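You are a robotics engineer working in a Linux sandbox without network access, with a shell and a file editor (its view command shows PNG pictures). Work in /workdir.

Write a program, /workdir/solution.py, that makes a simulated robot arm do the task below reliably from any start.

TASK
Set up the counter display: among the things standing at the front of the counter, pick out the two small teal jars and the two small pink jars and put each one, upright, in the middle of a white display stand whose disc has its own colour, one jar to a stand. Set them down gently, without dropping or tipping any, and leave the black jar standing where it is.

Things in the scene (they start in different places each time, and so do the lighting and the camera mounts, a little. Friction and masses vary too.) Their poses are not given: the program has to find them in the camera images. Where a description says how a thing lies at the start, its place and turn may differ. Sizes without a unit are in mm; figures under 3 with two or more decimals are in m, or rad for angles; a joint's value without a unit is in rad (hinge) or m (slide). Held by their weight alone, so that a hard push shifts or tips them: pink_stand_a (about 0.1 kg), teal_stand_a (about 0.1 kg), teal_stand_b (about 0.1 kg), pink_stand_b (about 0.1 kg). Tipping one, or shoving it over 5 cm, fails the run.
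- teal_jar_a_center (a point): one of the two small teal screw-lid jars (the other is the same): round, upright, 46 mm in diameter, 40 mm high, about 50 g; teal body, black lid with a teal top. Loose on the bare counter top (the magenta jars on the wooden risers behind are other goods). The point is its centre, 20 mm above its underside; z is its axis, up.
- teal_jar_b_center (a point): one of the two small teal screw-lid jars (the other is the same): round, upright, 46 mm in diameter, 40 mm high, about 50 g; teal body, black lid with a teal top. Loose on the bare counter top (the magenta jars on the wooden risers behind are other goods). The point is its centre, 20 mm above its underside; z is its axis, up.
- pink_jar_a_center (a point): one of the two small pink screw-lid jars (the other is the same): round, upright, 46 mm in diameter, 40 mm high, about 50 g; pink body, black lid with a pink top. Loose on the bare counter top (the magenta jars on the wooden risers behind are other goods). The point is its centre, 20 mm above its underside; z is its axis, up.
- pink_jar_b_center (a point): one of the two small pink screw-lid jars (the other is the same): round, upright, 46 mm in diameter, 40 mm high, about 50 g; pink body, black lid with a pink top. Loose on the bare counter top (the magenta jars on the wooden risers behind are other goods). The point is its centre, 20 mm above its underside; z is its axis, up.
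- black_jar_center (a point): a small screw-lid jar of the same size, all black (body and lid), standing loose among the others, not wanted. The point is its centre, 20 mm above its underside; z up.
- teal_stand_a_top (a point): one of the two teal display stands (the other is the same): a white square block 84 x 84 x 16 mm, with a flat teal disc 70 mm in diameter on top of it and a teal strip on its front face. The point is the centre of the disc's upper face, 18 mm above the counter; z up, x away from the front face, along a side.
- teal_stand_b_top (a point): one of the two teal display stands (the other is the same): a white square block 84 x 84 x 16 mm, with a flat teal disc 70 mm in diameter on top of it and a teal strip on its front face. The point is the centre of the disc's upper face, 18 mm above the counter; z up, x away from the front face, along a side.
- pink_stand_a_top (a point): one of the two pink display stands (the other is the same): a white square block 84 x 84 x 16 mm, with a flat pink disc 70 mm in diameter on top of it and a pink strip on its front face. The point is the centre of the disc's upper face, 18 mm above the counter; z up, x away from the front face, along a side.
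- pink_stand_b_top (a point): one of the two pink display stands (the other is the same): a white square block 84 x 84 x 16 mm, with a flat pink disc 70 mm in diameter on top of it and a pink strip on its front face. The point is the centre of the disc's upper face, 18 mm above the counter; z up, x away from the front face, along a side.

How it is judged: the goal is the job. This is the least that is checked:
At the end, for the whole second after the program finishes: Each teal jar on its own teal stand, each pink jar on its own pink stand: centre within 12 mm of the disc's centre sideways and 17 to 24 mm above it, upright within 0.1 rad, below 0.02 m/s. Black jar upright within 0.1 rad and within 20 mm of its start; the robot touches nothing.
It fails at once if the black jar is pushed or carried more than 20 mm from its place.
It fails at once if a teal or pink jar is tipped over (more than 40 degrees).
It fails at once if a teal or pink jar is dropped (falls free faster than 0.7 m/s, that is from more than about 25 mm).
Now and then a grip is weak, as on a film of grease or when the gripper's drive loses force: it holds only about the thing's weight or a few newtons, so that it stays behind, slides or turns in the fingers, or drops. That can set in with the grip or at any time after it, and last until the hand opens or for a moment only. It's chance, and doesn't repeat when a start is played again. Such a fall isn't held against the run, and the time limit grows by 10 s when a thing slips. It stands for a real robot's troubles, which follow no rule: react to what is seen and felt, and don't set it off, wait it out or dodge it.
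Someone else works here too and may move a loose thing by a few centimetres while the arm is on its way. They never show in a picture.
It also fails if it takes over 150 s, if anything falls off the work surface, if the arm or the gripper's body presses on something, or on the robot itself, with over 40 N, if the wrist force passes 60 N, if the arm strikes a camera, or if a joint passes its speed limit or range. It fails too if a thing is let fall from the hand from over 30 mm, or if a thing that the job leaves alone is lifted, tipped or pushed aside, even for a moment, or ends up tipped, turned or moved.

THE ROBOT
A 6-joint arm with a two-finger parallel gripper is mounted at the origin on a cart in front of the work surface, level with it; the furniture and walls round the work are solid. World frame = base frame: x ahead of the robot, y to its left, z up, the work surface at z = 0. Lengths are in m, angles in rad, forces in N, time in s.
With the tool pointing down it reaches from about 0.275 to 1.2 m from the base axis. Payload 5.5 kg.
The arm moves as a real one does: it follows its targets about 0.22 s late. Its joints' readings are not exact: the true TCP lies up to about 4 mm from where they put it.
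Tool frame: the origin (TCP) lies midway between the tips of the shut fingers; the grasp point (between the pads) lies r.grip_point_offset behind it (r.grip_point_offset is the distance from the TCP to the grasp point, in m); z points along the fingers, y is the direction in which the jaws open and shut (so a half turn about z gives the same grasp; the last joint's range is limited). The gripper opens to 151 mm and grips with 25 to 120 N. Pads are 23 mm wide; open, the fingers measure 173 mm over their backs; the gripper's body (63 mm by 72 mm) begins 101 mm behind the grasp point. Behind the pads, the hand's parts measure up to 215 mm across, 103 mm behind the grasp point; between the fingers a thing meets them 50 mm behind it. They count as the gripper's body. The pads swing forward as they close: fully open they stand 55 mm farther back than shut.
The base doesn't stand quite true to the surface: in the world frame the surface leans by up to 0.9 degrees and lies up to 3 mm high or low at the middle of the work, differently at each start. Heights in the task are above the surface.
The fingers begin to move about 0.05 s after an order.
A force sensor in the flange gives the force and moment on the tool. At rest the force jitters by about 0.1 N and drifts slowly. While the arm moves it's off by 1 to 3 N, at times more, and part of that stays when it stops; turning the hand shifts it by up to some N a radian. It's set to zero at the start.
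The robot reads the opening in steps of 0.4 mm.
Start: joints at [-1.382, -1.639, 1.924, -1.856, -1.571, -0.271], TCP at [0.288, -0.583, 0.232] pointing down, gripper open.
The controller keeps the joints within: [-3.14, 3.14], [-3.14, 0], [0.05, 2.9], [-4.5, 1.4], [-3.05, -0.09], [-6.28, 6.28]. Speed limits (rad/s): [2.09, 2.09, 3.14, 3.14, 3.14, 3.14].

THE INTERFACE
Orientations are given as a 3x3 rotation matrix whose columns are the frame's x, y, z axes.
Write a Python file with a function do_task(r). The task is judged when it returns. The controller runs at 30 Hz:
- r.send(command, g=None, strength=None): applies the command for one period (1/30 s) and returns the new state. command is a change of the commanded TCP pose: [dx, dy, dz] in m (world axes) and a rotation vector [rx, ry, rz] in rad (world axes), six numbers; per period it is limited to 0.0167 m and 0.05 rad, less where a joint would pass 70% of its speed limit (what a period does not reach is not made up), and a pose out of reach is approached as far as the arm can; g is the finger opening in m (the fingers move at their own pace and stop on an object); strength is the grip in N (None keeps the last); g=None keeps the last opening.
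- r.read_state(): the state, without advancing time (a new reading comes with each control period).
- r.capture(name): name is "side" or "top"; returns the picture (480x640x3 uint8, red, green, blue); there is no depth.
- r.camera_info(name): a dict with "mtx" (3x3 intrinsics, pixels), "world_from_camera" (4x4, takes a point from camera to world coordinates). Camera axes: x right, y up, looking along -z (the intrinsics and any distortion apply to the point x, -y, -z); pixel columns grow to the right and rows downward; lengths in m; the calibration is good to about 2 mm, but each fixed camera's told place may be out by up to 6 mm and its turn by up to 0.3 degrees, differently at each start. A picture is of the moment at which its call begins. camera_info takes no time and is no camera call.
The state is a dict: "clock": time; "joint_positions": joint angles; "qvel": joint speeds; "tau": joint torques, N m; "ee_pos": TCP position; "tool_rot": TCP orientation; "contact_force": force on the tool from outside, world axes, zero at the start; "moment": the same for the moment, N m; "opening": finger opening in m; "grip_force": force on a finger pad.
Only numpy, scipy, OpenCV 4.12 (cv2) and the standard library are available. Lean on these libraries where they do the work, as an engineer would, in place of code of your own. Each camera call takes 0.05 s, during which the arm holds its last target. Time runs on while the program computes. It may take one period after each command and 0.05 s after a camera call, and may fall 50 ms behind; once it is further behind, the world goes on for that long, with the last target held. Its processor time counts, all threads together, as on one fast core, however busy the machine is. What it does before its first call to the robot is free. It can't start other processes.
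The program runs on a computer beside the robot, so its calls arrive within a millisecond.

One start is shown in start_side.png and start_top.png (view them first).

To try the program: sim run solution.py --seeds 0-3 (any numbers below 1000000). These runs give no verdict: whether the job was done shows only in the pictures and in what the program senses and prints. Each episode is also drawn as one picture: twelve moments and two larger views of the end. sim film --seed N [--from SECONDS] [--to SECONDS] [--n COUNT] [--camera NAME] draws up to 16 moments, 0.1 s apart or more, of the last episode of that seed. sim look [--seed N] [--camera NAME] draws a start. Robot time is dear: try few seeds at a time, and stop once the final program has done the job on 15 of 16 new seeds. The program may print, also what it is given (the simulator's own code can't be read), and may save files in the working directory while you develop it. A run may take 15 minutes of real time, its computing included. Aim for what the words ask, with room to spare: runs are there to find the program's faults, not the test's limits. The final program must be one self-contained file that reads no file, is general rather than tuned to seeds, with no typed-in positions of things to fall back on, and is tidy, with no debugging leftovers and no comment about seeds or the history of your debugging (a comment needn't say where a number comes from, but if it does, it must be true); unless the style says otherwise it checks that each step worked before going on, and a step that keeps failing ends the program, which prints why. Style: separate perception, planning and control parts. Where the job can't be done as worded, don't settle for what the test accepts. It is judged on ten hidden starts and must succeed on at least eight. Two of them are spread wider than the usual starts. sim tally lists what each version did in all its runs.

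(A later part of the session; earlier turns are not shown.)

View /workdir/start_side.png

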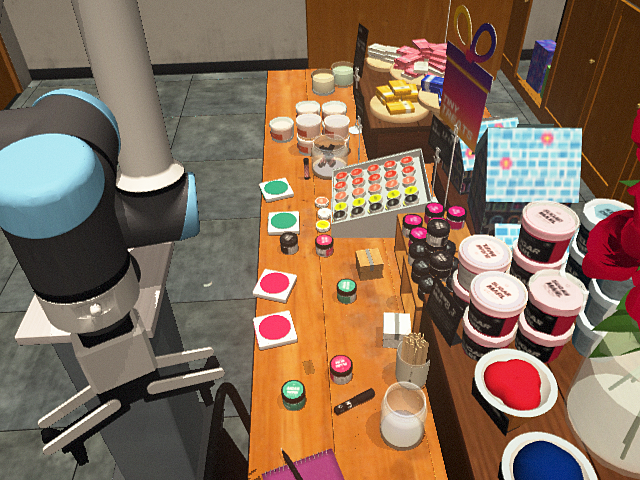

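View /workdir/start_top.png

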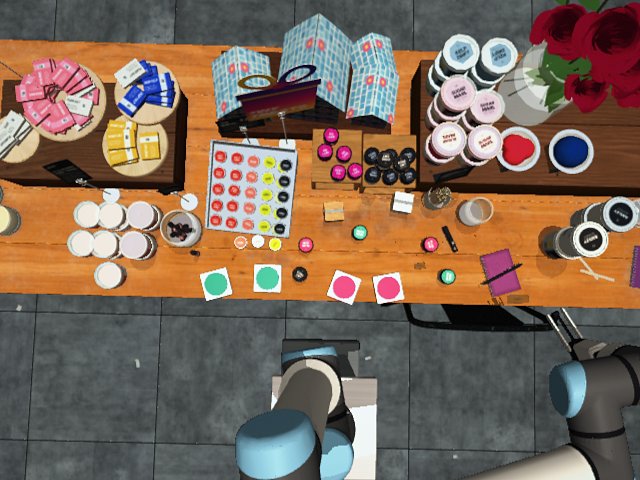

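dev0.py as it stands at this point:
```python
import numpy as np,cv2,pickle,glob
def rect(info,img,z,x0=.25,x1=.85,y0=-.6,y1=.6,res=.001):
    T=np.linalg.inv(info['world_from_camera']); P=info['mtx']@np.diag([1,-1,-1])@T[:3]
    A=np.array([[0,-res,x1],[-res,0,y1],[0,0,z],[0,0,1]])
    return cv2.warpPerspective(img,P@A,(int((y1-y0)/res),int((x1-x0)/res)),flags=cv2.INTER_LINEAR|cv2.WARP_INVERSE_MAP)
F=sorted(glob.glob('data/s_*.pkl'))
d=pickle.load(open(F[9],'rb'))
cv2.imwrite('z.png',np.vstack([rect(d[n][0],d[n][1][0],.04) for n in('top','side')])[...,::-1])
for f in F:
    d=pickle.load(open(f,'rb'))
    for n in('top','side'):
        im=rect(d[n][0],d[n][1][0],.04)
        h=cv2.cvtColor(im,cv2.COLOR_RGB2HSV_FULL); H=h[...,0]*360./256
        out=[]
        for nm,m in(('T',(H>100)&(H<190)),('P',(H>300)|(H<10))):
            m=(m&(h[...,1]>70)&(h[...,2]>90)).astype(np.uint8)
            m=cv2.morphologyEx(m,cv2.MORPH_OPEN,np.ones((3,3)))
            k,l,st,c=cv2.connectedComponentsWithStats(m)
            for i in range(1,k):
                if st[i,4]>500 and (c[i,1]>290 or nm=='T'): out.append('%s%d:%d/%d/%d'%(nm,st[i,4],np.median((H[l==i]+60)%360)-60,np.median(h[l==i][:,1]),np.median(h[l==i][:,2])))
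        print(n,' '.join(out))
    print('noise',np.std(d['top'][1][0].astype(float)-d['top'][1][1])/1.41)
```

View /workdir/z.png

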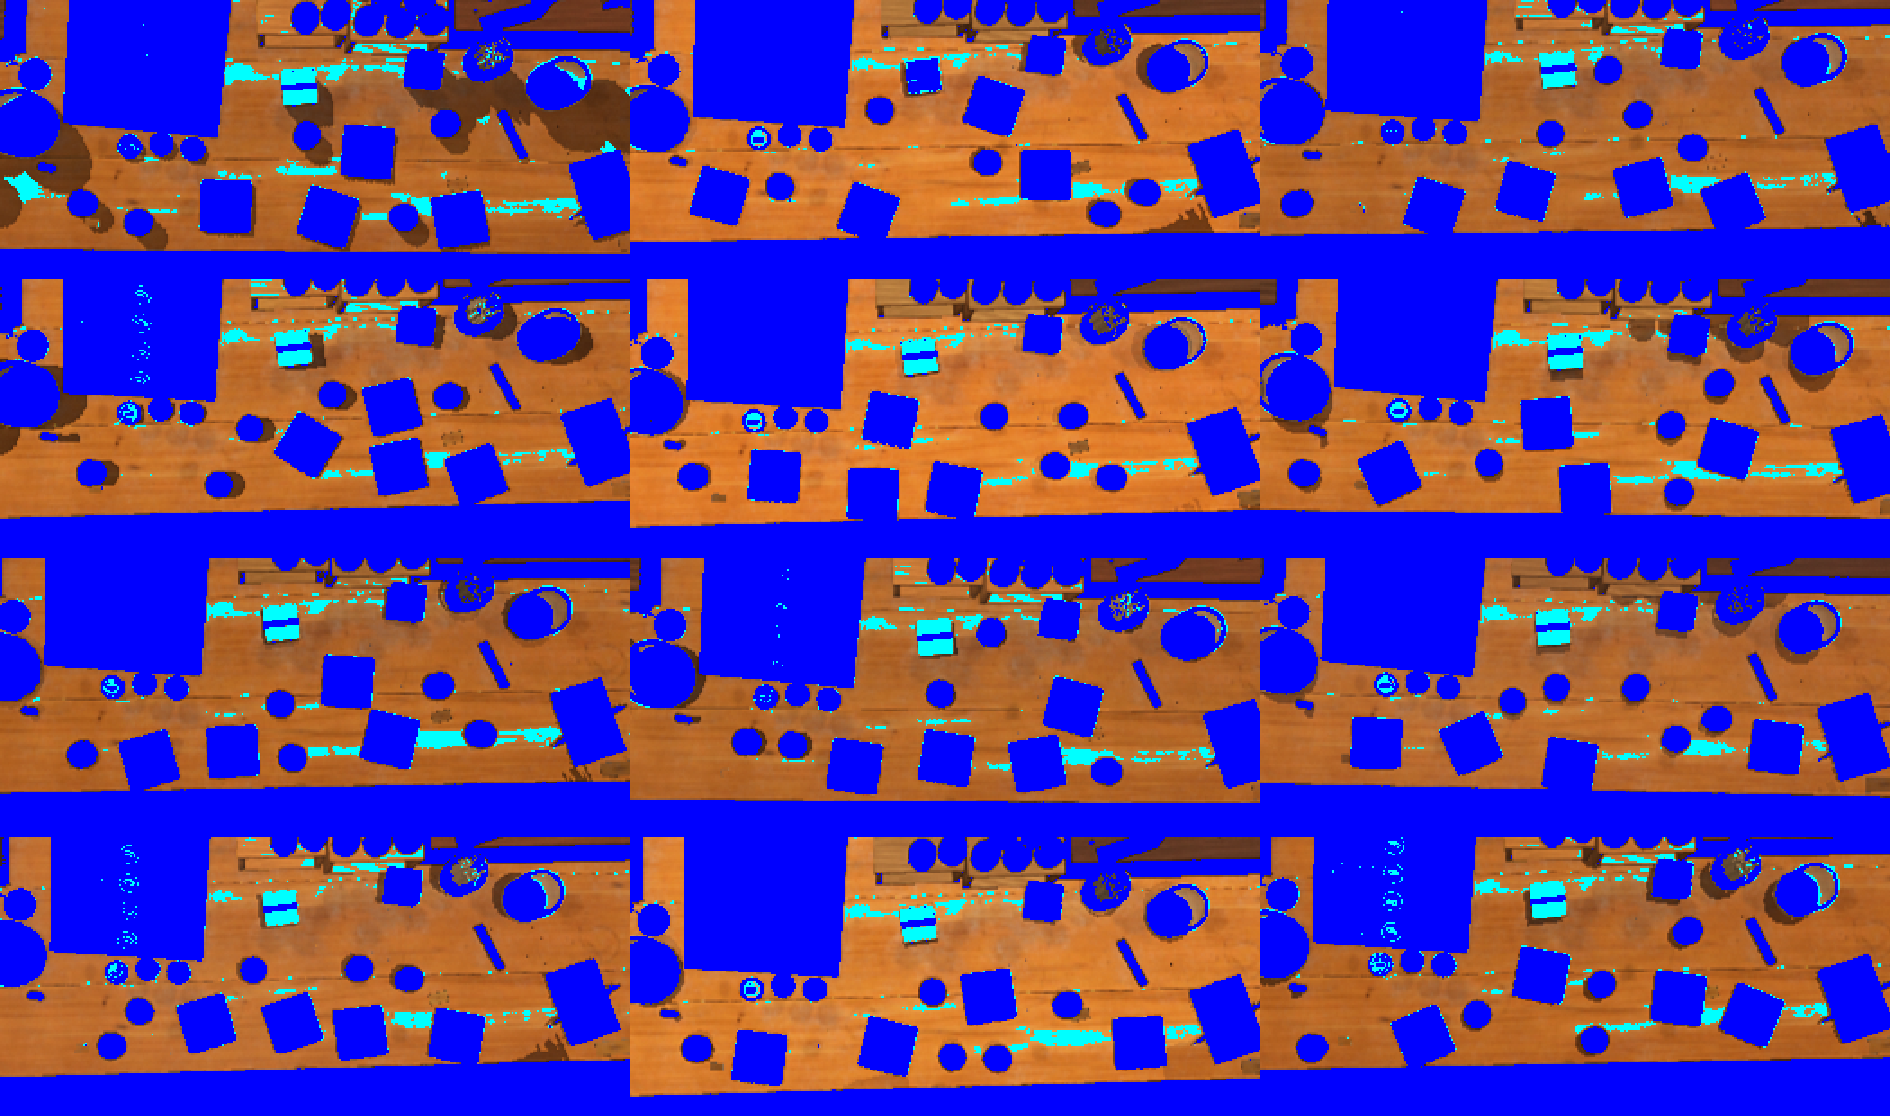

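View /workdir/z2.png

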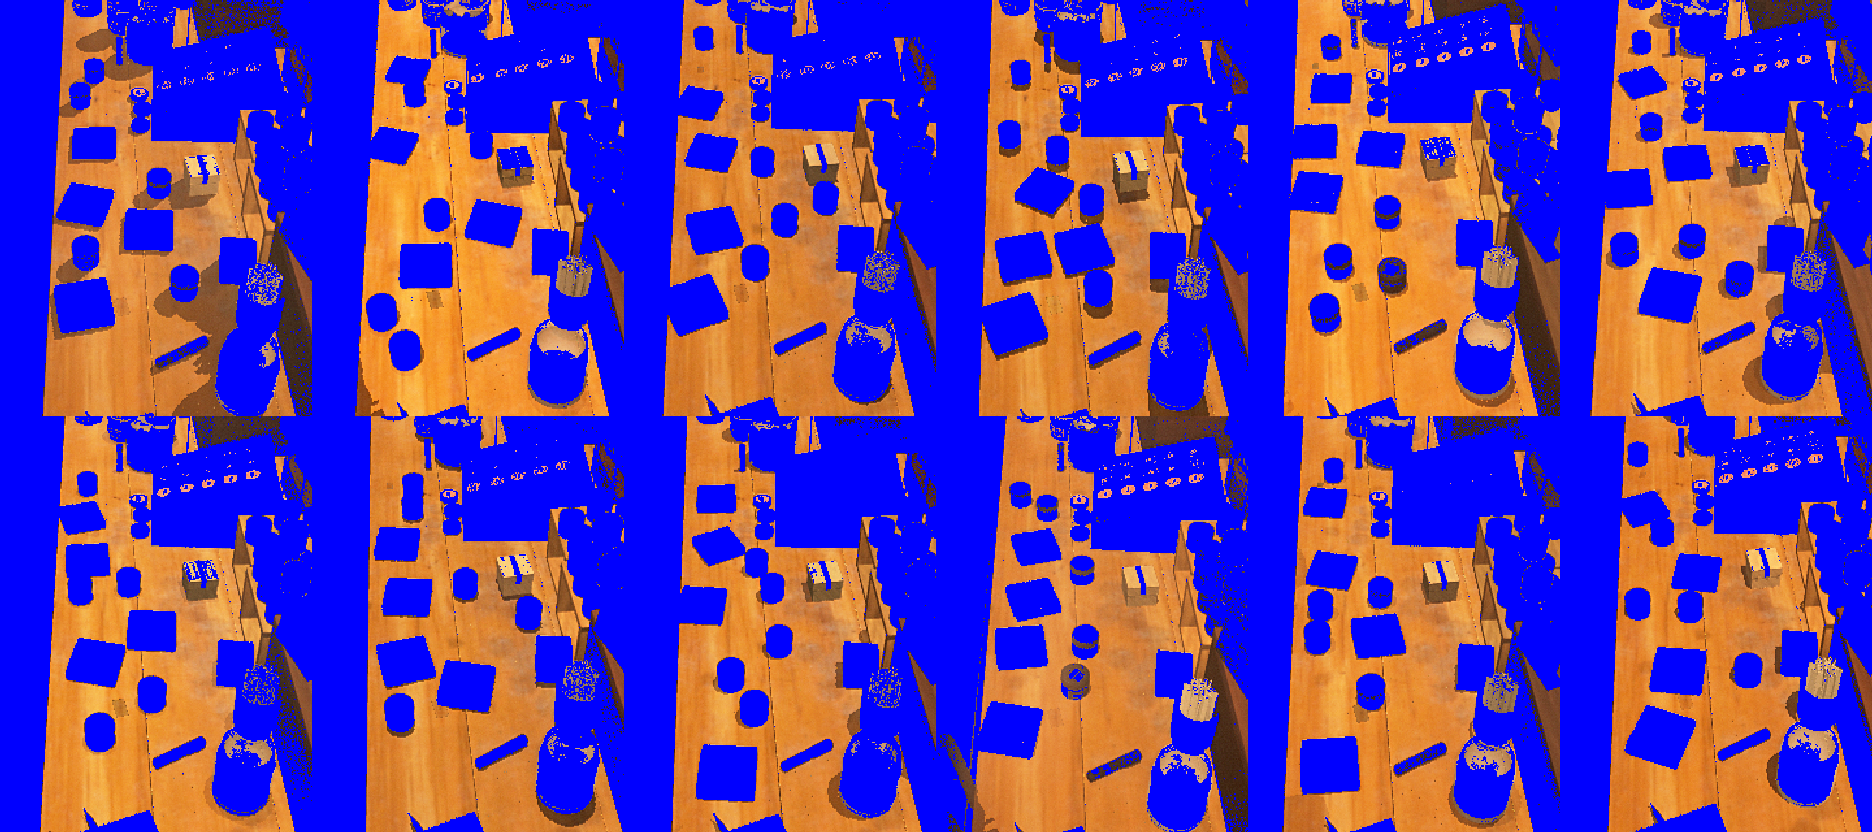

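```bash
cd /workdir; cat > solution.py <<'E'
"""Put the two teal and the two pink jars on the display stands of their colour.

Each round the arm parks out of view, both cameras survey the counter, and one jar
is moved. The side camera, which sees under the hand, keeps watch during the move.
The rounds go on until a survey finds every jar centred on a stand of its colour.
"""
from dataclasses import dataclass, field

import cv2
import numpy as np
from scipy import ndimage
from scipy.optimize import least_squares, linear_sum_assignment
from scipy.spatial.transform import Rotation

cv2.setNumThreads(1)

# Sizes in m, angles in rad, forces in N, time in s.
COLOURS = ("teal", "pink")
JAR_RADIUS, JAR_HEIGHT = 0.023, 0.040
LID_RADIUS = 0.0200                      # the coloured top of the lid
STAND_HALF, STAND_HEIGHT, DISC_RADIUS = 0.042, 0.018, 0.035
WORK_AREA = (0.28, 0.74, -0.58, 0.58)    # x and y bounds of the search

TIP_HEIGHT = 0.011        # fingertips above the jar's underside while it is held
PICK_OPENINGS = (0.076, 0.068, 0.062)
RELEASE_OPENING = 0.064
GRIP_STRENGTH = 40.0
HOVER_HEIGHT = 0.135      # fingertips above the counter; the side camera sees under them
CENTRED = 0.007           # a jar this near to the middle of its disc is left there
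MOVED = 0.006             # a thing seen this far from its surveyed place has been moved


class StepFailed(Exception):
    """A step did not work; the job goes on from a new survey."""


class GiveUp(Exception):
    """The job cannot be finished."""


def unit(angle):
    return np.stack([np.cos(angle), np.sin(angle)], axis=-1)


def distance(a, b):
    return float(np.linalg.norm(np.subtract(a, b)))


# ============================================================================ perception

# Hue bands in degrees, with the reds unwrapped to negative values.
HUES = {"teal": (112, 185), "pink": (-36, 6)}
# Weights of R, G and B that cancel on wood, white and black, and respond to the colour.
COLOUR_AXIS = {"teal": np.float32([-0.47, 1, -0.53]), "pink": np.float32([0.47, -1, 0.53])}
CLEAR_VIEW, PART_VIEW = 0.7, 0.35        # shares of a circle's rim that are seen


@dataclass
class Surface:
    """The counter top: the plane z = a x + b y + c."""
    abc: np.ndarray = field(default_factory=lambda: np.zeros(3))

    def z(self, xy):
        return np.asarray(xy) @ self.abc[:2] + self.abc[2]

    def frame(self, height):
        """Takes (x, y, 1) to the homogeneous world point at a height above the counter."""
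        return np.array([[1, 0, 0], [0, 1, 0], self.abc + [0, 0, height], [0, 0, 1]])


class Camera:
    """A pinhole camera, with a correction (shift, turn) to its told pose."""

    def __init__(self, info, correction=np.zeros(6)):
        pose = np.array(info["world_from_camera"], float)
        pose[:3, 3] += correction[:3]
        pose[:3, :3] = Rotation.from_rotvec(correction[3:]).as_matrix() @ pose[:3, :3]
        self.matrix = info["mtx"] @ np.diag([1, -1, -1]) @ np.linalg.inv(pose)[:3]

    def level(self, surface, height):
        return Level(self.matrix @ surface.frame(height))


class Level:
    """The mapping between a camera's pixels and (x, y) at one height above the counter."""

    def __init__(self, homography):
        self.homography = homography

    @staticmethod
    def _apply(matrix, points):
        points = np.asarray(points, float)
        return cv2.perspectiveTransform(points.reshape(-1, 1, 2), matrix).reshape(points.shape)

    def to_pixel(self, xy):
        return self._apply(self.homography, xy)

    def to_world(self, pixel):
        return self._apply(np.linalg.inv(self.homography), pixel)

    def sample(self, image, xy):
        """The image's values at a two-dimensional array of points."""
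        return cv2.remap(image, self.to_pixel(xy).astype(np.float32), None, cv2.INTER_LINEAR)


def grid(area, step):
    xs, ys = np.arange(area[0], area[1], step), np.arange(area[2], area[3], step)
    return np.stack(np.meshgrid(xs, ys, indexing="ij"), axis=-1)


def around(xy, reach):
    return xy[0] - reach, xy[0] + reach, xy[1] - reach, xy[1] + reach


def to_hsv(rgb):
    hue, saturation, value = cv2.split(cv2.cvtColor(rgb / np.float32(255), cv2.COLOR_RGB2HSV))
    return np.where(hue > 270, hue - 360, hue), saturation, value


def has_colour(rgb, colour):
    hue, saturation, value = to_hsv(rgb)
    low, high = HUES[colour]
    return (hue > low) & (hue < high) & (saturation > 0.18) & (value > 0.2)


@dataclass
class Circle:
    xy: np.ndarray
    support: float    # share of the rim on which the edge was found


def fit_circle(image, level, colour, radius, xy):
    """Fits a circle of known radius to the edge of a coloured patch near xy."""
    rays = unit(np.linspace(0, 2 * np.pi, 48, endpoint=False))
    support = 0.0
    for reach in (0.007, 0.004):
        radii = radius + np.arange(-reach, reach, 0.00025)
        rgb = level.sample(image, xy + rays[:, None] * radii[:, None])
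        fall = -ndimage.gaussian_filter1d(rgb @ COLOUR_AXIS[colour], 5, axis=1, order=1,
                                          mode="nearest")
        edge = radii[fall.argmax(axis=1)]
        inside = level.sample(image, (xy + rays * (edge[:, None] - 0.0035))[None])
        found = (fall.max(axis=1) > 0.5) & has_colour(inside, colour)[0]
        if found.sum() < 8:
            return Circle(xy, 0.0)
        points = (xy + rays * edge[:, None])[found]
        fit = least_squares(lambda c: np.linalg.norm(points - c, axis=1) - radius, xy,
                            loss="cauchy", f_scale=0.001, xtol=1e-4, gtol=None)
        xy, support = fit.x, np.sum(np.abs(fit.fun) < 0.002) / len(rays)
    return Circle(xy, support)


def find_circles(image, level, colour, radius, area, count):
    """Up to count coloured circles of a radius in an area, the most complete first."""
    step, band = 0.002, 0.004
    margin = radius + band + step
    points = grid(np.add(area, [-margin, margin, -margin, margin]), step)
    rgb = level.sample(image, points)
    signal = np.where(has_colour(rgb, colour), np.clip(rgb @ COLOUR_AXIS[colour], 0, 60), 0)
    half = int(margin / step)
    rho = step * np.hypot(*np.mgrid[-half:half + 1, -half:half + 1])
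    inner, outer = (rho > radius - 1.5 * band) & (rho < radius), (rho > radius) & (rho < radius + band)
    response = cv2.filter2D(signal, -1, inner / inner.sum() - outer / outer.sum())
    response, points = response[half:-half, half:-half], points[half:-half, half:-half]
    peaks = (response == ndimage.maximum_filter(response, 9)) & (response > 6)
    circles = []
    for xy in points[peaks][np.argsort(-response[peaks])[:count]]:
        circle = fit_circle(image, level, colour, radius, xy)
        if circle.support >= PART_VIEW and all(distance(circle.xy, c.xy) > 0.01 for c in circles):
            circles.append(circle)
    return sorted(circles, key=lambda c: -c.support)


def ring(image, level, xy, radii):
    """The colours on rings about xy, one row to a direction."""
    rays = unit(np.linspace(0, 2 * np.pi, 72, endpoint=False))
    return level.sample(image, xy + rays[:, None] * np.asarray(radii)[:, None])


def wood_mask(image):
    """Where the picture shows bare wood, lit or in shadow."""
    hue, saturation, value = to_hsv(cv2.GaussianBlur(image, (3, 3), 0.6))
    brown = (hue > 15) & (hue < 42) & (value > 0.22)
    return brown & (saturation > 0.75 * np.median(saturation[brown & (saturation > 0.45)]))


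def clutter_mask(image):
    """Where the top picture shows something standing on the counter."""
    wood = wood_mask(image)
    local = cv2.medianBlur(np.where(wood[..., None], image, np.median(image[wood], axis=0))
                           .astype(np.uint8), 51)
    cardboard = (image[..., 1] > 1.25 * local[..., 1]) & (image[..., 2] > 1.5 * local[..., 2])
    labels, _ = ndimage.label(ndimage.binary_opening(wood, iterations=2))
    largest = labels == np.argmax(np.bincount(labels[labels > 0]))
    counter = cv2.fillConvexPoly(np.zeros(wood.shape, np.uint8),
                                 cv2.convexHull(cv2.findNonZero(largest.astype(np.uint8))), 1)
    return ndimage.binary_opening((~wood | cardboard) & ndimage.binary_erosion(counter, iterations=3),
                                  np.ones((3, 3)))


@dataclass(eq=False)
class Thing:
    """A jar or a stand, known by the coloured circle on top of it."""
    colour: str
    radius: float
    top: float             # height of the circle above the counter
    xy: np.ndarray
    side_pixel: np.ndarray = None    # None where the side camera has no clear view


@dataclass
class Scene:
    jars: list
    stands: list
    points: np.ndarray     # grid over the counter
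    heights: np.ndarray    # height of what stands at each grid point
    side_image: np.ndarray


class Vision:
    def __init__(self, robot):
        self.robot = robot
        self.info = {name: robot.camera_info(name) for name in ("top", "side")}
        self.cameras = {name: Camera(info) for name, info in self.info.items()}
        self.surface = Surface()
        self.calibrated = False

    def level(self, name, height):
        return self.cameras[name].level(self.surface, height)

    def capture(self, name):
        return self.robot.capture(name).astype(np.float32)

    # ---- survey, with the arm out of view

    def survey(self):
        top, side = self.capture("top"), self.capture("side")
        if not self.calibrated:
            self._calibrate(sum(self._find_things(top, side, 0.03), []))
        jars, stands = self._find_things(top, side, 0.012)
        return Scene(jars, stands, *self._height_map(top, side, jars, stands), side)

    def _find_things(self, top, side, tolerance):
        stands = [s for c in COLOURS for s in self._find_stands(top, side, c, tolerance)]
        jars = [j for c in COLOURS for j in self._find_jars(top, side, c, stands, tolerance)]
        return jars, stands

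    def _confirm(self, side, thing, tolerance):
        """Looks for the thing in the side picture, where its height puts it."""
        level = self.level("side", thing.top)
        seen = find_circles(side, level, thing.colour, thing.radius, around(thing.xy, tolerance), 3)
        if seen and seen[0].support >= CLEAR_VIEW:
            thing.side_pixel = level.to_pixel(seen[0].xy)
        return seen[0].support if seen else 0.0

    @staticmethod
    def _best_two(scored, what):
        if len(scored) < 2:
            raise StepFailed(f"only {len(scored)} of the two {what} can be seen standing")
        return [thing for _, thing in sorted(scored, key=lambda pair: -pair[0])[:2]]

    def _find_stands(self, top, side, colour, tolerance):
        """Discs of the colour with white around them."""
        level, scored = self.level("top", STAND_HEIGHT), []
        for circle in find_circles(top, level, colour, DISC_RADIUS, WORK_AREA, 6):
            _, saturation, value = to_hsv(ring(top, level, circle.xy, [DISC_RADIUS + 0.004]))
            if np.mean((saturation < 0.3) & (value > 0.4)) > 0.4:
                stand = Thing(colour, DISC_RADIUS, STAND_HEIGHT, circle.xy)
                scored.append((circle.support + self._confirm(side, stand, tolerance), stand))
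        return self._best_two(scored, f"{colour} stands")

    def _find_jars(self, top, side, colour, stands, tolerance):
        """Lid tops of the colour with a dark rim, on the counter or on a stand."""
        level, scored = self.level("top", JAR_HEIGHT), []
        for circle in find_circles(top, level, colour, LID_RADIUS, WORK_AREA, 12):
            value = to_hsv(ring(top, level, circle.xy, LID_RADIUS + np.arange(-0.004, 0.005, 0.001)))[2]
            dark_rim = np.mean(value[:, 4:].min(axis=1) < 0.75 * value[:, 0])
            if circle.support < 0.55 or dark_rim < 0.5:
                continue
            jar = Thing(colour, LID_RADIUS, JAR_HEIGHT, circle.xy)
            if any(distance(jar.xy, s.xy) < STAND_HALF + 0.008 for s in stands):
                jar.top += STAND_HEIGHT
                jar.xy = self.level("top", jar.top).to_world(level.to_pixel(circle.xy))
            scored.append((circle.support + self._confirm(side, jar, tolerance), jar))
        return self._best_two(scored, f"{colour} jars")

    def _calibrate(self, things):
        """Adjusts the cameras and the counter's plane, within their stated errors, until
        both cameras put each thing in the same place."""
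        pairs = [(t.top, self.level("top", t.top).to_pixel(t.xy), t.side_pixel)
                 for t in things if t.side_pixel is not None]
        if len(pairs) < 3:
            raise StepFailed("the two cameras see too few things in common")
        middle = np.mean([t.xy for t in things], axis=0)
        spread = np.array(([0.003] * 3 + [0.002] * 3) * 2 + [0.008, 0.008, 0.002])

        def model(scaled):
            p = scaled * spread
            cameras = {"top": Camera(self.info["top"], p[:6]), "side": Camera(self.info["side"], p[6:12])}
            return cameras, Surface(np.append(p[12:14], p[14] - p[12:14] @ middle))

        def residuals(scaled):
            cameras, surface = model(scaled)
            gaps = [cameras["top"].level(surface, height).to_world(in_top)
                    - cameras["side"].level(surface, height).to_world(in_side)
                    for height, in_top, in_side in pairs]
            return np.append(np.arcsinh(np.ravel(gaps) / 0.001), scaled)

        self.cameras, self.surface = model(least_squares(residuals, np.zeros(15), ftol=1e-4).x)
        self.calibrated = True

    def _height_map(self, top, side, jars, stands):
        """Clutter reaches as high as neither camera sees past it, and at least as high as a
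        jar; the jars and stands get their known shapes."""
        points = grid(np.add(WORK_AREA, [0, 0.08, 0, 0]), 0.003)
        clutter = clutter_mask(top).astype(np.float32)
        blocked = (~wood_mask(side)).astype(np.float32)
        known = np.zeros(points.shape[:2])
        circle = unit(np.linspace(0, 2 * np.pi, 24))
        shapes = [(s, STAND_HALF * np.sqrt(2) * self._corners(top, s)) for s in stands]
        for thing, outline in shapes + [(j, JAR_RADIUS * circle) for j in jars]:
            cells = (thing.xy + outline - points[0, 0])[:, ::-1] / 0.003
            cv2.fillConvexPoly(known, np.int32(np.round(cells)), thing.top)
            grown = thing.xy + outline * (1 + 0.006 / np.linalg.norm(outline[0]))
            for name, mask in (("top", clutter), ("side", blocked)):
                pixels = np.vstack([self.level(name, z).to_pixel(grown) for z in (0, thing.top)])
                cv2.fillConvexPoly(mask, cv2.convexHull(np.int32(np.round(pixels))), 0)
        blocked = ndimage.grey_closing(blocked, 5)
        heights = np.zeros_like(known)
        for z in np.arange(0.015, 0.2, 0.01):
            solid = self.level("top", z).sample(clutter, points) > 0.5
            if z > JAR_HEIGHT + 0.01:
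                solid &= self.level("side", z).sample(blocked, points) > 0.5
                solid &= ndimage.binary_dilation(heights > z - 0.015)
            heights[ndimage.binary_opening(solid)] = z
        return points, np.maximum(heights, known)

    def _corners(self, top, stand):
        """Directions of a stand's four corners."""
        rgb = ring(top, self.level("top", STAND_HEIGHT), stand.xy, [0.047, 0.050, 0.053])
        white = rgb.min(axis=2).mean(axis=1)
        turn = -np.angle(np.fft.rfft(white)[4]) / 4
        return unit(turn + np.arange(4) * np.pi / 2)

    # ---- side camera, with the hand over the counter

    def locate(self, image, thing, xy, height, others=(), reach=0.07):
        """Where the thing's circle is now, given that it was at xy; None if it is hidden."""
        level = self.level("side", height)
        here = fit_circle(image, level, thing.colour, thing.radius, xy)
        if here.support >= CLEAR_VIEW:
            return here.xy
        for circle in find_circles(image, level, thing.colour, thing.radius, around(xy, reach), 4):
            taken = any(other is not thing and other.radius == thing.radius and distance(
                level.to_world(self.level("side", other.top).to_pixel(other.xy)), circle.xy) < 0.02
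                for other in others)
            if circle.support >= CLEAR_VIEW - 0.1 and not taken:
                return circle.xy
        return here.xy if here.support >= PART_VIEW else None

    def vacated(self, image, scene, xy):
        """Whether bare wood now shows near xy where the survey saw something stand."""
        level, points = self.level("side", JAR_HEIGHT / 2), grid(around(xy, 0.13), 0.002)
        was_covered = ndimage.binary_erosion(~wood_mask(scene.side_image))
        brighter = image[..., 0] - image[..., 2] > scene.side_image[..., 0] - scene.side_image[..., 2] + 50
        bared = level.sample((was_covered & wood_mask(image) & brighter).astype(np.float32), points) > 0.5
        return ndimage.binary_opening(bared, iterations=2).sum() > 60


# ============================================================================== planning

def hand_profile(opening):
    """The hand as boxes: (height above the fingertips, half length along the jaws, half width)."""
    return ((0.0, opening / 2 + 0.011, 0.012),
            (0.035, opening / 2 + 0.032, 0.021),
            (0.10, opening / 2 + 0.036, 0.040))


def hand_clearance(scene, xy, tips, yaw, opening, ignore):
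    """Least sideways gap between the hand, lowered at xy, and what stands around it."""
    near = np.linalg.norm(scene.points - xy, axis=-1) < 0.16
    near &= np.linalg.norm(scene.points - ignore.xy, axis=-1) > JAR_RADIUS + 0.005
    offsets, heights = scene.points[near] - xy, scene.heights[near]
    along, across = np.abs(offsets @ unit(yaw)), np.abs(offsets @ unit(yaw + np.pi / 2))
    gap = 0.1
    for rise, half_length, half_width in hand_profile(opening):
        tall = heights > tips + rise - 0.004
        a, b = along[tall] - half_length, across[tall] - half_width
        gaps = np.hypot(np.maximum(a, 0), np.maximum(b, 0)) + np.minimum(np.maximum(a, b), 0)
        gap = min(gap, gaps.min(initial=gap))
    return gap


@dataclass
class Approach:
    yaw: float        # direction of the jaws; at 0 the side camera sees between them
    opening: float
    merit: float


def choose_approach(scene, xy, tips, openings, jar):
    """The turn and opening of the hand with the most room, both around the hand and between
    the pads and the jar; of equally good ones, the one that hides the least."""
    options = []
    for opening in openings:
        for yaw in np.radians(np.arange(-90, 90, 7.5)):
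            gap = hand_clearance(scene, xy, tips, yaw, opening, jar)
            room = min(gap, opening / 2 - JAR_RADIUS) + 0.3 * min(gap, 0.025)
            options.append(Approach(yaw, opening, room - 0.002 * abs(yaw)))
    return max(options, key=lambda option: option.merit)


def open_moves(scene):
    """The (jar, stand) pairs still to be done, paired for the shortest carries."""
    moves = []
    for colour in COLOURS:
        jars = [j for j in scene.jars if j.colour == colour]
        stands = [s for s in scene.stands if s.colour == colour]
        gaps = np.array([[distance(j.xy, s.xy) for s in stands] for j in jars])
        pairs = zip(*linear_sum_assignment(gaps - (gaps < STAND_HALF + JAR_RADIUS / 2)))
        moves += [(jars[j], stands[s]) for j, s in pairs if gaps[j, s] > CENTRED]
    return moves


def choose_move(scene, moves):
    """The move with the roomiest grasp among those whose stand is free."""
    free = [(jar, stand) for jar, stand in moves
            if all(other is jar or distance(other.xy, stand.xy) > 2 * JAR_RADIUS + 0.006
                   for other in scene.jars)]
    if not free:
        raise GiveUp("every stand that still needs a jar is blocked by another jar")
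    plans = [(jar, stand, choose_approach(scene, jar.xy, jar.top - JAR_HEIGHT + TIP_HEIGHT,
                                          PICK_OPENINGS, jar)) for jar, stand in free]
    return max(plans, key=lambda plan: plan[2].merit)


def passing_height(scene, start, end, load):
    """Fingertip height at which the hand and its load pass over all between two points."""
    span = np.subtract(end, start)
    share = np.clip((scene.points - start) @ span / max(span @ span, 1e-9), 0, 1)
    off_path = np.linalg.norm(scene.points - start - share[..., None] * span, axis=-1)
    heights = scene.heights
    if load is not None:
        heights = np.where(np.linalg.norm(scene.points - load.xy, axis=-1) < JAR_RADIUS + 0.005, 0, heights)
    under_tips = max(heights[off_path < 0.05].max(initial=0), JAR_HEIGHT) + TIP_HEIGHT
    under_links = heights[off_path < 0.085].max(initial=0) - 0.035
    return max(under_tips, under_links) + 0.018


# =============================================================================== control

PERIOD = 1 / 30
SPEED, ACCELERATION, TURN_SPEED = 0.32, 0.8, 0.9
LINK_LENGTH = 0.08        # of the links on which the pads swing


def pad_setback(opening):
    """How far the fingertips stand behind the TCP at an opening."""
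    return LINK_LENGTH - np.sqrt(LINK_LENGTH ** 2 - (opening / 2) ** 2)


def pointing_down(yaw):
    return Rotation.from_euler("z", yaw) * Rotation.from_matrix([[0, -1, 0], [-1, 0, 0], [0, 0, -1]])


class Arm:
    """Straight moves with the tool pointing down. Keeps track of the commanded pose."""

    def __init__(self, robot):
        self.robot = robot
        self.state = robot.read_state()
        self.target = np.array(self.state["ee_pos"])
        self.turn = Rotation.from_matrix(self.state["tool_rot"])
        self.holding = False

    @property
    def position(self):
        return np.array(self.state["ee_pos"])

    @property
    def force(self):
        return np.array(self.state["contact_force"])

    @property
    def clock(self):
        return self.robot.read_state()["clock"]

    def step(self, target=None, turn=None, **grip):
        target = self.target if target is None else np.array(target)
        turn = self.turn if turn is None else turn
        command = np.append(target - self.target, (turn * self.turn.inv()).as_rotvec())
        self.state = self.robot.send(command, **grip)
        self.target, self.turn = target, turn
        LOG(self)
        if self.holding and self.state["opening"] < 2 * JAR_RADIUS - 0.008:
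            self.holding = False
            raise StepFailed("the jar slipped out of the fingers")

    def wait(self, seconds):
        for _ in range(round(seconds / PERIOD)):
            self.step()

    def move(self, goal, yaw=None, speed=SPEED, settle=True, guard=20.0):
        """Moves along a line; backs off and fails if the hand meets something."""
        start, start_turn, rest_force = self.target, self.turn, self.force
        swing = np.zeros(3) if yaw is None else (pointing_down(yaw) * start_turn.inv()).as_rotvec()
        length = distance(goal, start)
        cruise = max(length / speed, np.linalg.norm(swing) / TURN_SPEED, PERIOD)
        ramp = max(min(speed / ACCELERATION, np.sqrt(length / ACCELERATION)), 0.2)
        rates = np.convolve(np.ones(int(np.ceil(cruise / PERIOD))), np.ones(round(ramp / PERIOD)))
        shares = np.cumsum(rates) / rates.sum()
        for share in np.append(shares, np.ones(9 if settle else 0)):
            self.step(start + share * (goal - start), Rotation.from_rotvec(share * swing) * start_turn)
            if distance(self.force, rest_force) > guard:
                self._back_off(start)
                raise StepFailed("the hand met something on its way")
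        if settle:
            self._arrive(goal)

    def _back_off(self, towards):
        way = towards - self.position
        refuge = self.position + way * min(1, 0.01 / max(np.linalg.norm(way), 1e-9))
        while distance(refuge, self.target) > 1e-6:
            way = refuge - self.target
            self.step(self.target + way * min(1, 0.015 / np.linalg.norm(way)))
        self.wait(0.3)

    def _arrive(self, goal):
        """Waits for rest, and makes up what the controller's speed limit left out."""
        for _ in range(4):
            for _ in range(30):
                if np.abs(self.state["qvel"]).max() < 0.01:
                    break
                self.step()
            if distance(self.position, goal) < 0.001:
                return
            print("ARRIVE", self.position - goal)
            turn = self.turn
            self.target, self.turn = self.position, Rotation.from_matrix(self.state["tool_rot"])
            self.move(goal, speed=0.1, settle=False)
            self.step(turn=turn)
            self.wait(0.3)
        raise StepFailed("the arm does not reach its goal")

    def move_z(self, z, **options):
        self.move(np.append(self.target[:2], z), **options)

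    def touch_down(self, expected, lowest):
        """Lowers until the load bears on something; False if nothing is met above lowest."""
        self.wait(0.1)
        rest = self.force[2]
        while self.position[2] > lowest:
            speed = 0.03 if self.target[2] > expected + 0.005 else 0.01
            self.step(self.target - [0, 0, speed * PERIOD])
            if self.force[2] - rest > 4.0:
                self.step(np.append(self.target[:2], self.position[2]))
                self.wait(0.3)
                return True
        return False

    def set_fingers(self, opening):
        """Opens or shuts, waits until the fingers stop, and returns the opening."""
        self.holding = False
        self.step(g=opening, strength=GRIP_STRENGTH)
        self.wait(0.15)
        history = [self.state["opening"]]
        while len(history) < 60 and (len(history) < 5 or np.ptp(history[-5:]) > 0.0005):
            self.step()
            history.append(self.state["opening"])
        return history[-1]


# ================================================================================== task

TIME_BUDGET = 132.0       # no new move starts later than this
MAX_FAILURES = 5          # failed steps in a row


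class Job:
    def __init__(self, robot):
        self.arm, self.vision = Arm(robot), Vision(robot)
        self.parking = self.arm.position

    def tcp(self, xy, tips, opening=2 * JAR_RADIUS):
        """The TCP position that puts the fingertips at a height above the counter."""
        return np.append(xy, self.vision.surface.z(xy) + tips - pad_setback(opening))

    def run(self):
        failures = 0
        while True:
            try:
                scene = self.vision.survey()
                SHOW(self, scene)
                moves = open_moves(scene)
                if not moves:
                    return scene
                if self.arm.clock > TIME_BUDGET:
                    raise GiveUp(f"time is up with {len(moves)} jars to go")
                jar, stand, approach = choose_move(scene, moves)
                print("PLAN", jar.colour, jar.xy, stand.xy, approach)
                self.pick(scene, jar, approach)
                self.place(scene, jar, stand)
                failures = 0
            except StepFailed as failure:
                failures += 1
                print(f"{self.arm.clock:.1f} s: {failure}")
            self.park()
            if failures >= MAX_FAILURES:
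                raise GiveUp(f"{failures} tries in a row failed")

    def park(self):
        if distance(self.arm.position, self.parking) > 0.01:
            self.arm.move_z(self.parking[2] - 0.03, settle=False)
            self.arm.move(self.parking)

    def check_unmoved(self, scene, jar):
        image = self.vision.capture("side")
        seen = self.vision.locate(image, jar, jar.xy, jar.top, scene.jars)
        print("CHECK", round(self.arm.clock, 1), None if seen is None else seen - jar.xy)
        SAVE(self, image)
        if seen is not None and distance(seen, jar.xy) > MOVED:
            raise StepFailed(f"the {jar.colour} jar has been moved")
        if self.vision.vacated(image, scene, jar.xy):
            raise StepFailed(f"something near the {jar.colour} jar has been moved")

    def pick(self, scene, jar, approach):
        arm, base = self.arm, jar.top - JAR_HEIGHT
        arm.step(g=approach.opening)
        hover = max(HOVER_HEIGHT, passing_height(scene, arm.position[:2], jar.xy, None))
        arm.move(self.tcp(jar.xy, hover, approach.opening), approach.yaw)
        self.check_unmoved(scene, jar)
        arm.move(self.tcp(jar.xy, jar.top + 0.015, approach.opening), speed=0.15)
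        self.check_unmoved(scene, jar)
        arm.move(self.tcp(jar.xy, base + TIP_HEIGHT), speed=0.04, guard=6.0)
        self.check_unmoved(scene, jar)
        opening = arm.set_fingers(0.0)
        print("GRIP", opening, arm.state["grip_force"], arm.force)
        if abs(opening - 2 * JAR_RADIUS) > 0.005:
            arm.set_fingers(approach.opening)
            raise StepFailed(f"the fingers shut to {1000 * opening:.0f} mm, which is not a jar")
        arm.holding = True
        self.held_offset(jar)

    def held_offset(self, jar, lid_height=None):
        """Where the side camera sees the held jar, from the TCP; None if it is hidden."""
        xy, z = self.arm.position[:2], self.arm.position[2]
        if lid_height is None:
            lid_height = z - self.tcp(xy, TIP_HEIGHT)[2] + JAR_HEIGHT
        image = self.vision.capture("side")
        SAVE(self, image)
        seen = self.vision.locate(image, jar, xy, lid_height, reach=0.035)
        print("HELD", round(self.arm.clock, 1), None if seen is None else seen - xy)
        return None if seen is None else seen - xy

    def place(self, scene, jar, stand):
        arm = self.arm
        seated = STAND_HEIGHT + TIP_HEIGHT
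        yaw = choose_approach(scene, stand.xy, seated, [RELEASE_OPENING], jar).yaw
        carry = passing_height(scene, jar.xy, stand.xy, jar)
        print("CARRY", carry, yaw)
        arm.move(self.tcp(jar.xy, carry), speed=0.12)
        self.held_offset(jar)
        arm.move(self.tcp(stand.xy, carry), yaw, speed=0.2)
        offset = self.held_offset(jar)
        image = self.vision.capture("side")
        seen = self.vision.locate(image, stand, stand.xy, STAND_HEIGHT, scene.stands)
        print("STAND", None if seen is None else seen - stand.xy)
        goal = stand.xy if seen is None else seen
        if offset is not None:
            goal = goal - np.clip(offset, -0.012, 0.012)
        arm.move(self.tcp(goal, seated + 0.025), speed=0.1)
        expected = self.tcp(goal, seated)[2]
        touched = arm.touch_down(expected, expected - 0.008)
        print("TOUCH", touched, arm.position[2] - expected, arm.force)
        self.held_offset(jar, STAND_HEIGHT + JAR_HEIGHT)
        arm.set_fingers(RELEASE_OPENING)


def do_task(r):
    try:
        scene = Job(r).run()
    except (GiveUp, StepFailed) as reason:
        print(f"Stopped: {reason}")
        return
    worst = max(min(distance(j.xy, s.xy) for s in scene.stands) for j in scene.jars)
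    print(f"Done: all four jars stand within {1000 * worst:.1f} mm of the middle of their discs")

#DEBUG
import os
np.set_printoptions(precision=4, suppress=True)
def tag(v): return "%.5f" % v.info['top']['world_from_camera'][0, 3]
def LOG(arm):
    s = arm.state
    if not hasattr(arm, 'f'): arm.f = open("/workdir/log/%.5f.txt" % arm.robot.camera_info('top')['world_from_camera'][0, 3], 'w', buffering=1)
    arm.f.write(' '.join('%.4f' % x for x in [s['clock'], *arm.target, *s['ee_pos'], *s['contact_force'], s['opening'], s['grip_force']]) + '\n')
def SAVE(job, image):
    cv2.imwrite("/workdir/log/%s_%05.1f.bmp" % (tag(job.vision), job.arm.clock), image[..., ::-1].astype(np.uint8))
def SHOW(job, scene):
    print("SURVEY", tag(job.vision), round(job.arm.clock, 1), job.vision.surface.abc, [round(1000*min(distance(j.xy, s.xy) for s in scene.stands), 1) for j in scene.jars])
E
mkdir -p log; cat > dev2.py <<'E'
import numpy as np,cv2,pickle,glob,time
import solution as S
class R:
    def __init__(s,d): s.d=d
    def camera_info(s,n): return s.d[n][0]
    def capture(s,n): return s.d[n][1][0]
out=[]
for f in sorted(glob.glob('data/s_*.pkl')):
    v=S.Vision(R(pickle.load(open(f,'rb')))); t=time.process_time()
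    sc=v.survey(); t1=time.process_time()
    j,s,a=S.choose_move(sc,S.open_moves(sc)); t2=time.process_time()
    print(f,'%.2f %.2f'%(t1-t,t2-t1),v.surface.abc,round(v.surface.z([.5,0]),4))
    print('  ',[None if t.side_pixel is None else tuple(np.round(1000*(v.level('side',t.top).to_world(t.side_pixel)-t.xy),1).tolist()) for t in sc.jars+sc.stands])
    top=v.capture('top'); side=v.capture('side')
    print('  ',[(round(float(S.fit_circle(top,v.level('top',t.top),t.colour,t.radius,t.xy).support),2),round(float(S.fit_circle(side,v.level('side',t.top),t.colour,t.radius,t.xy).support),2)) for t in sc.jars+sc.stands])
    im=cv2.applyColorMap(np.uint8(sc.heights/.2*255),cv2.COLORMAP_TURBO); im[sc.heights==0]=0
    im=cv2.resize(im,None,fx=1.6,fy=1.6,interpolation=cv2.INTER_NEAREST)
    px=lambda p:tuple(np.int32((p-sc.points[0,0])[::-1]/.003*1.6).tolist())
    for j,s in S.open_moves(sc):
        a=S.choose_approach(sc,j.xy,.011,S.PICK_OPENINGS,j)
        cv2.line(im,px(j.xy-S.unit(a.yaw)*(a.opening/2+.011)),px(j.xy+S.unit(a.yaw)*(a.opening/2+.011)),(255,255,255),2)
        print('     ',round(np.degrees(a.yaw)),a.opening,round(S.hand_clearance(sc,j.xy,.011,a.yaw,a.opening,j),3),round(S.passing_height(sc,j.xy,s.xy,j),3),end='')
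    print()
    out.append(im[::-1,::-1])
cv2.imwrite('z.png',np.vstack([np.hstack(out[i:i+3]) for i in range(0,12,3)]))
E
python3 dev2.py
```

View /workdir/z.png

```text
data/s_0.42818.pkl 0.41 0.82 [ 0.0047 -0.0034 -0.002 ] 0.0003
   [(-0.3, -0.4), (0.4, 0.4), (0.9, 0.5), (-0.3, 0.5), (0.2, -0.2), (0.5, -0.2), (0.2, -0.2), (-0.7, -0.2)]
   [(1.0, 1.0), (1.0, 1.0), (1.0, 1.0), (1.0, 1.0), (0.98, 1.0), (0.94, 0.98), (0.94, 0.98), (0.92, 1.0)]
      -68 0.076 0.006 0.224      -60 0.076 0.016 0.114      75 0.076 0.015 0.158      0 0.076 0.036 0.088
data/s_0.43667.pkl 0.43 0.83 [0.0006 0.0148 0.0001] 0.0004
   [(0.3, -0.2), (0.1, 0.3), (-0.1, 0.2), (-0.6, 0.3), (0.5, -0.4), (-0.4, -0.1), (-0.3, -0.3), (0.4, -0.5)]
   [(1.0, 1.0), (1.0, 1.0), (1.0, 1.0), (1.0, 1.0), (0.98, 1.0), (0.96, 0.98), (1.0, 0.98), (1.0, 0.96)]
      0 0.076 0.023 0.094      -22 0.076 -0.004 0.224      53 0.068 0.014 0.069      -60 0.076 0.012 0.088
data/s_0.43788.pkl 0.41 0.82 [ 0.0101 -0.0047 -0.0052] -0.0002
   [(-0.2, -0.2), (0.8, -0.0), (-0.5, 0.7), (-0.4, 0.4), (-0.0, -0.4), (0.6, -0.0), (0.2, -0.2), (0.8, 0.2)]
   [(1.0, 1.0), (1.0, 1.0), (1.0, 1.0), (1.0, 1.0), (0.98, 0.96), (0.98, 1.0), (0.88, 1.0), (0.85, 0.96)]
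      -7 0.076 0.022 0.069      -82 0.076 0.02 0.178      45 0.062 0.001 0.178      45 0.076 0.028 0.069
data/s_0.44175.pkl 0.39 0.80 [ 0.0039  0.0097 -0.0013] 0.0006
   [(-0.5, -0.3), (-0.2, 0.2), (0.1, 0.1), (-0.2, 0.7), (0.7, -0.6), (-0.4, -0.3), (0.2, 0.2), (0.4, -0.2)]
   [(1.0, 1.0), (1.0, 1.0), (1.0, 1.0), (1.0, 0.98), (1.0, 1.0), (1.0, 1.0), (0.96, 0.94), (0.96, 1.0)]
      -53 0.076 0.022 0.178      0 0.062 0.01 0.078      0 0.076 0.033 0.069      -30 0.076 0.025 0.178
data/s_0.44324.pkl 0.39 0.79 [-0.0025 -0.0036  0.0006] -0.0006
   [(-0.0, -0.1), (-0.2, -0.1), (-0.0, 0.4), (-0.2, 0.4), (-0.2, -0.6), (-0.2, -0.2), (0.2, 0.2), (-0.0, -0.3)]
   [(1.0, 1.0), (1.0, 1.0), (1.0, 1.0), (1.0, 1.0), (1.0, 1.0), (1.0, 1.0), (0.96, 0.96), (0.96, 0.98)]
      0 0.076 0.043 0.178      38 0.076 0.03 0.069      0 0.076 0.034 0.069      -90 0.076 0.002 0.224
data/s_0.44961.pkl 0.41 0.82 [-0.0051 -0.0015  0.0026] 0.0
   [(-0.7, 0.2), (0.1, -0.4), (0.4, 0.9), (-0.4, 0.2), (0.5, 0.1), (-0.0, -0.5), (0.0, 0.0), (-0.4, -0.6)]
   [(1.0, 1.0), (1.0, 1.0), (1.0, 1.0), (1.0, 1.0), (1.0, 1.0), (1.0, 0.98), (0.98, 0.96), (0.98, 0.85)]
      45 0.068 0.009 0.224      0 0.076 0.034 0.069      7 0.076 0.026 0.074      -38 0.076 0.019 0.098
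data/s_0.45013.pkl 0.42 0.81 [ 0.002   0.0075 -0.0002] 0.0008
   [(-0.1, 0.4), (-0.1, 0.0), (0.1, -0.1), (-0.1, 0.3), (-0.2, -0.8), (0.1, -0.2), (0.2, 0.1), (-0.3, 0.1)]
   [(1.0, 1.0), (1.0, 1.0), (1.0, 1.0), (1.0, 0.98), (1.0, 0.98), (1.0, 0.96), (1.0, 0.98), (1.0, 1.0)]
      45 0.076 0.024 0.069      7 0.076 0.026 0.069      15 0.076 0.026 0.069      -30 0.076 0.024 0.069
data/s_0.46025.pkl 0.39 0.80 [-0.0026  0.0068  0.0019] 0.0006
   [(-0.4, -0.2), (-0.2, 0.0), (0.7, 0.0), (-0.2, 0.1), (0.2, -0.2), (0.1, -0.3), (0.3, 0.1), (0.6, 0.1)]
   [(1.0, 1.0), (1.0, 1.0), (1.0, 1.0), (1.0, 1.0), (0.98, 1.0), (1.0, 1.0), (0.96, 0.96), (0.9, 0.98)]
      -90 0.062 0.003 0.224      30 0.062 0.007 0.178      -22 0.076 0.03 0.069      -60 0.076 0.025 0.069
data/s_0.46079.pkl 0.41 0.80 [-0.0029 -0.0016  0.002 ] 0.0006
   [(0.0, -0.3), (-0.4, -0.2), (0.2, 0.5), (-0.3, 0.1), (-0.3, -0.1), (0.4, 0.2), (0.0, 0.1), (0.4, 0.0)]
   [(1.0, 1.0), (1.0, 1.0), (1.0, 1.0), (1.0, 1.0), (1.0, 1.0), (1.0, 1.0), (1.0, 1.0), (1.0, 1.0)]
      53 0.076 0.018 0.098      0 0.076 0.031 0.069      0 0.076 0.034 0.069      0 0.076 0.035 0.098
data/s_0.46487.pkl 0.39 0.78 [-0.0046  0.0081  0.0027] 0.0004
   [(0.0, -0.2), (0.4, -0.2), (-0.4, -0.1), (-0.4, 0.7), (-0.2, -0.3), (0.3, 0.2), (-0.2, 0.0), (0.7, -0.3)]
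   [(1.0, 1.0), (1.0, 1.0), (1.0, 1.0), (1.0, 0.98), (0.98, 1.0), (0.96, 0.77), (0.94, 1.0), (0.9, 1.0)]
      7 0.076 0.014 0.178      -45 0.076 0.026 0.069      -82 0.068 0.014 0.178      15 0.076 0.026 0.069
data/s_0.47536.pkl 0.39 0.78 [-0.0045  0.003   0.0023] 0.0
   [(0.3, -0.3), (0.1, 0.4), (-0.5, 0.3), (0.8, 0.2), (-1.7, 0.1), (-0.5, -0.2), (0.8, -0.3), (0.1, -0.5)]
   [(1.0, 1.0), (1.0, 1.0), (1.0, 1.0), (1.0, 1.0), (0.98, 0.98), (0.96, 0.98), (1.0, 1.0), (0.98, 1.0)]
      0 0.076 0.015 0.178      -45 0.076 0.02 0.069      7 0.076 0.025 0.069      0 0.076 0.066 0.069
data/s_0.47876.pkl 0.38 0.78 [-0.0037  0.0025  0.0009] -0.001
   [(0.5, -0.4), (0.1, -0.1), (-0.1, 0.1), (0.3, 1.0), (0.0, -0.3), (0.0, -0.5), (-0.6, 0.4), (0.4, -0.1)]
   [(1.0, 1.0), (1.0, 1.0), (1.0, 1.0), (1.0, 0.98), (1.0, 1.0), (1.0, 1.0), (0.88, 0.98), (0.77, 0.96)]
      75 0.076 0.019 0.158      -53 0.076 0.016 0.098      53 0.076 0.029 0.178      -22 0.076 0.015 0.098
```

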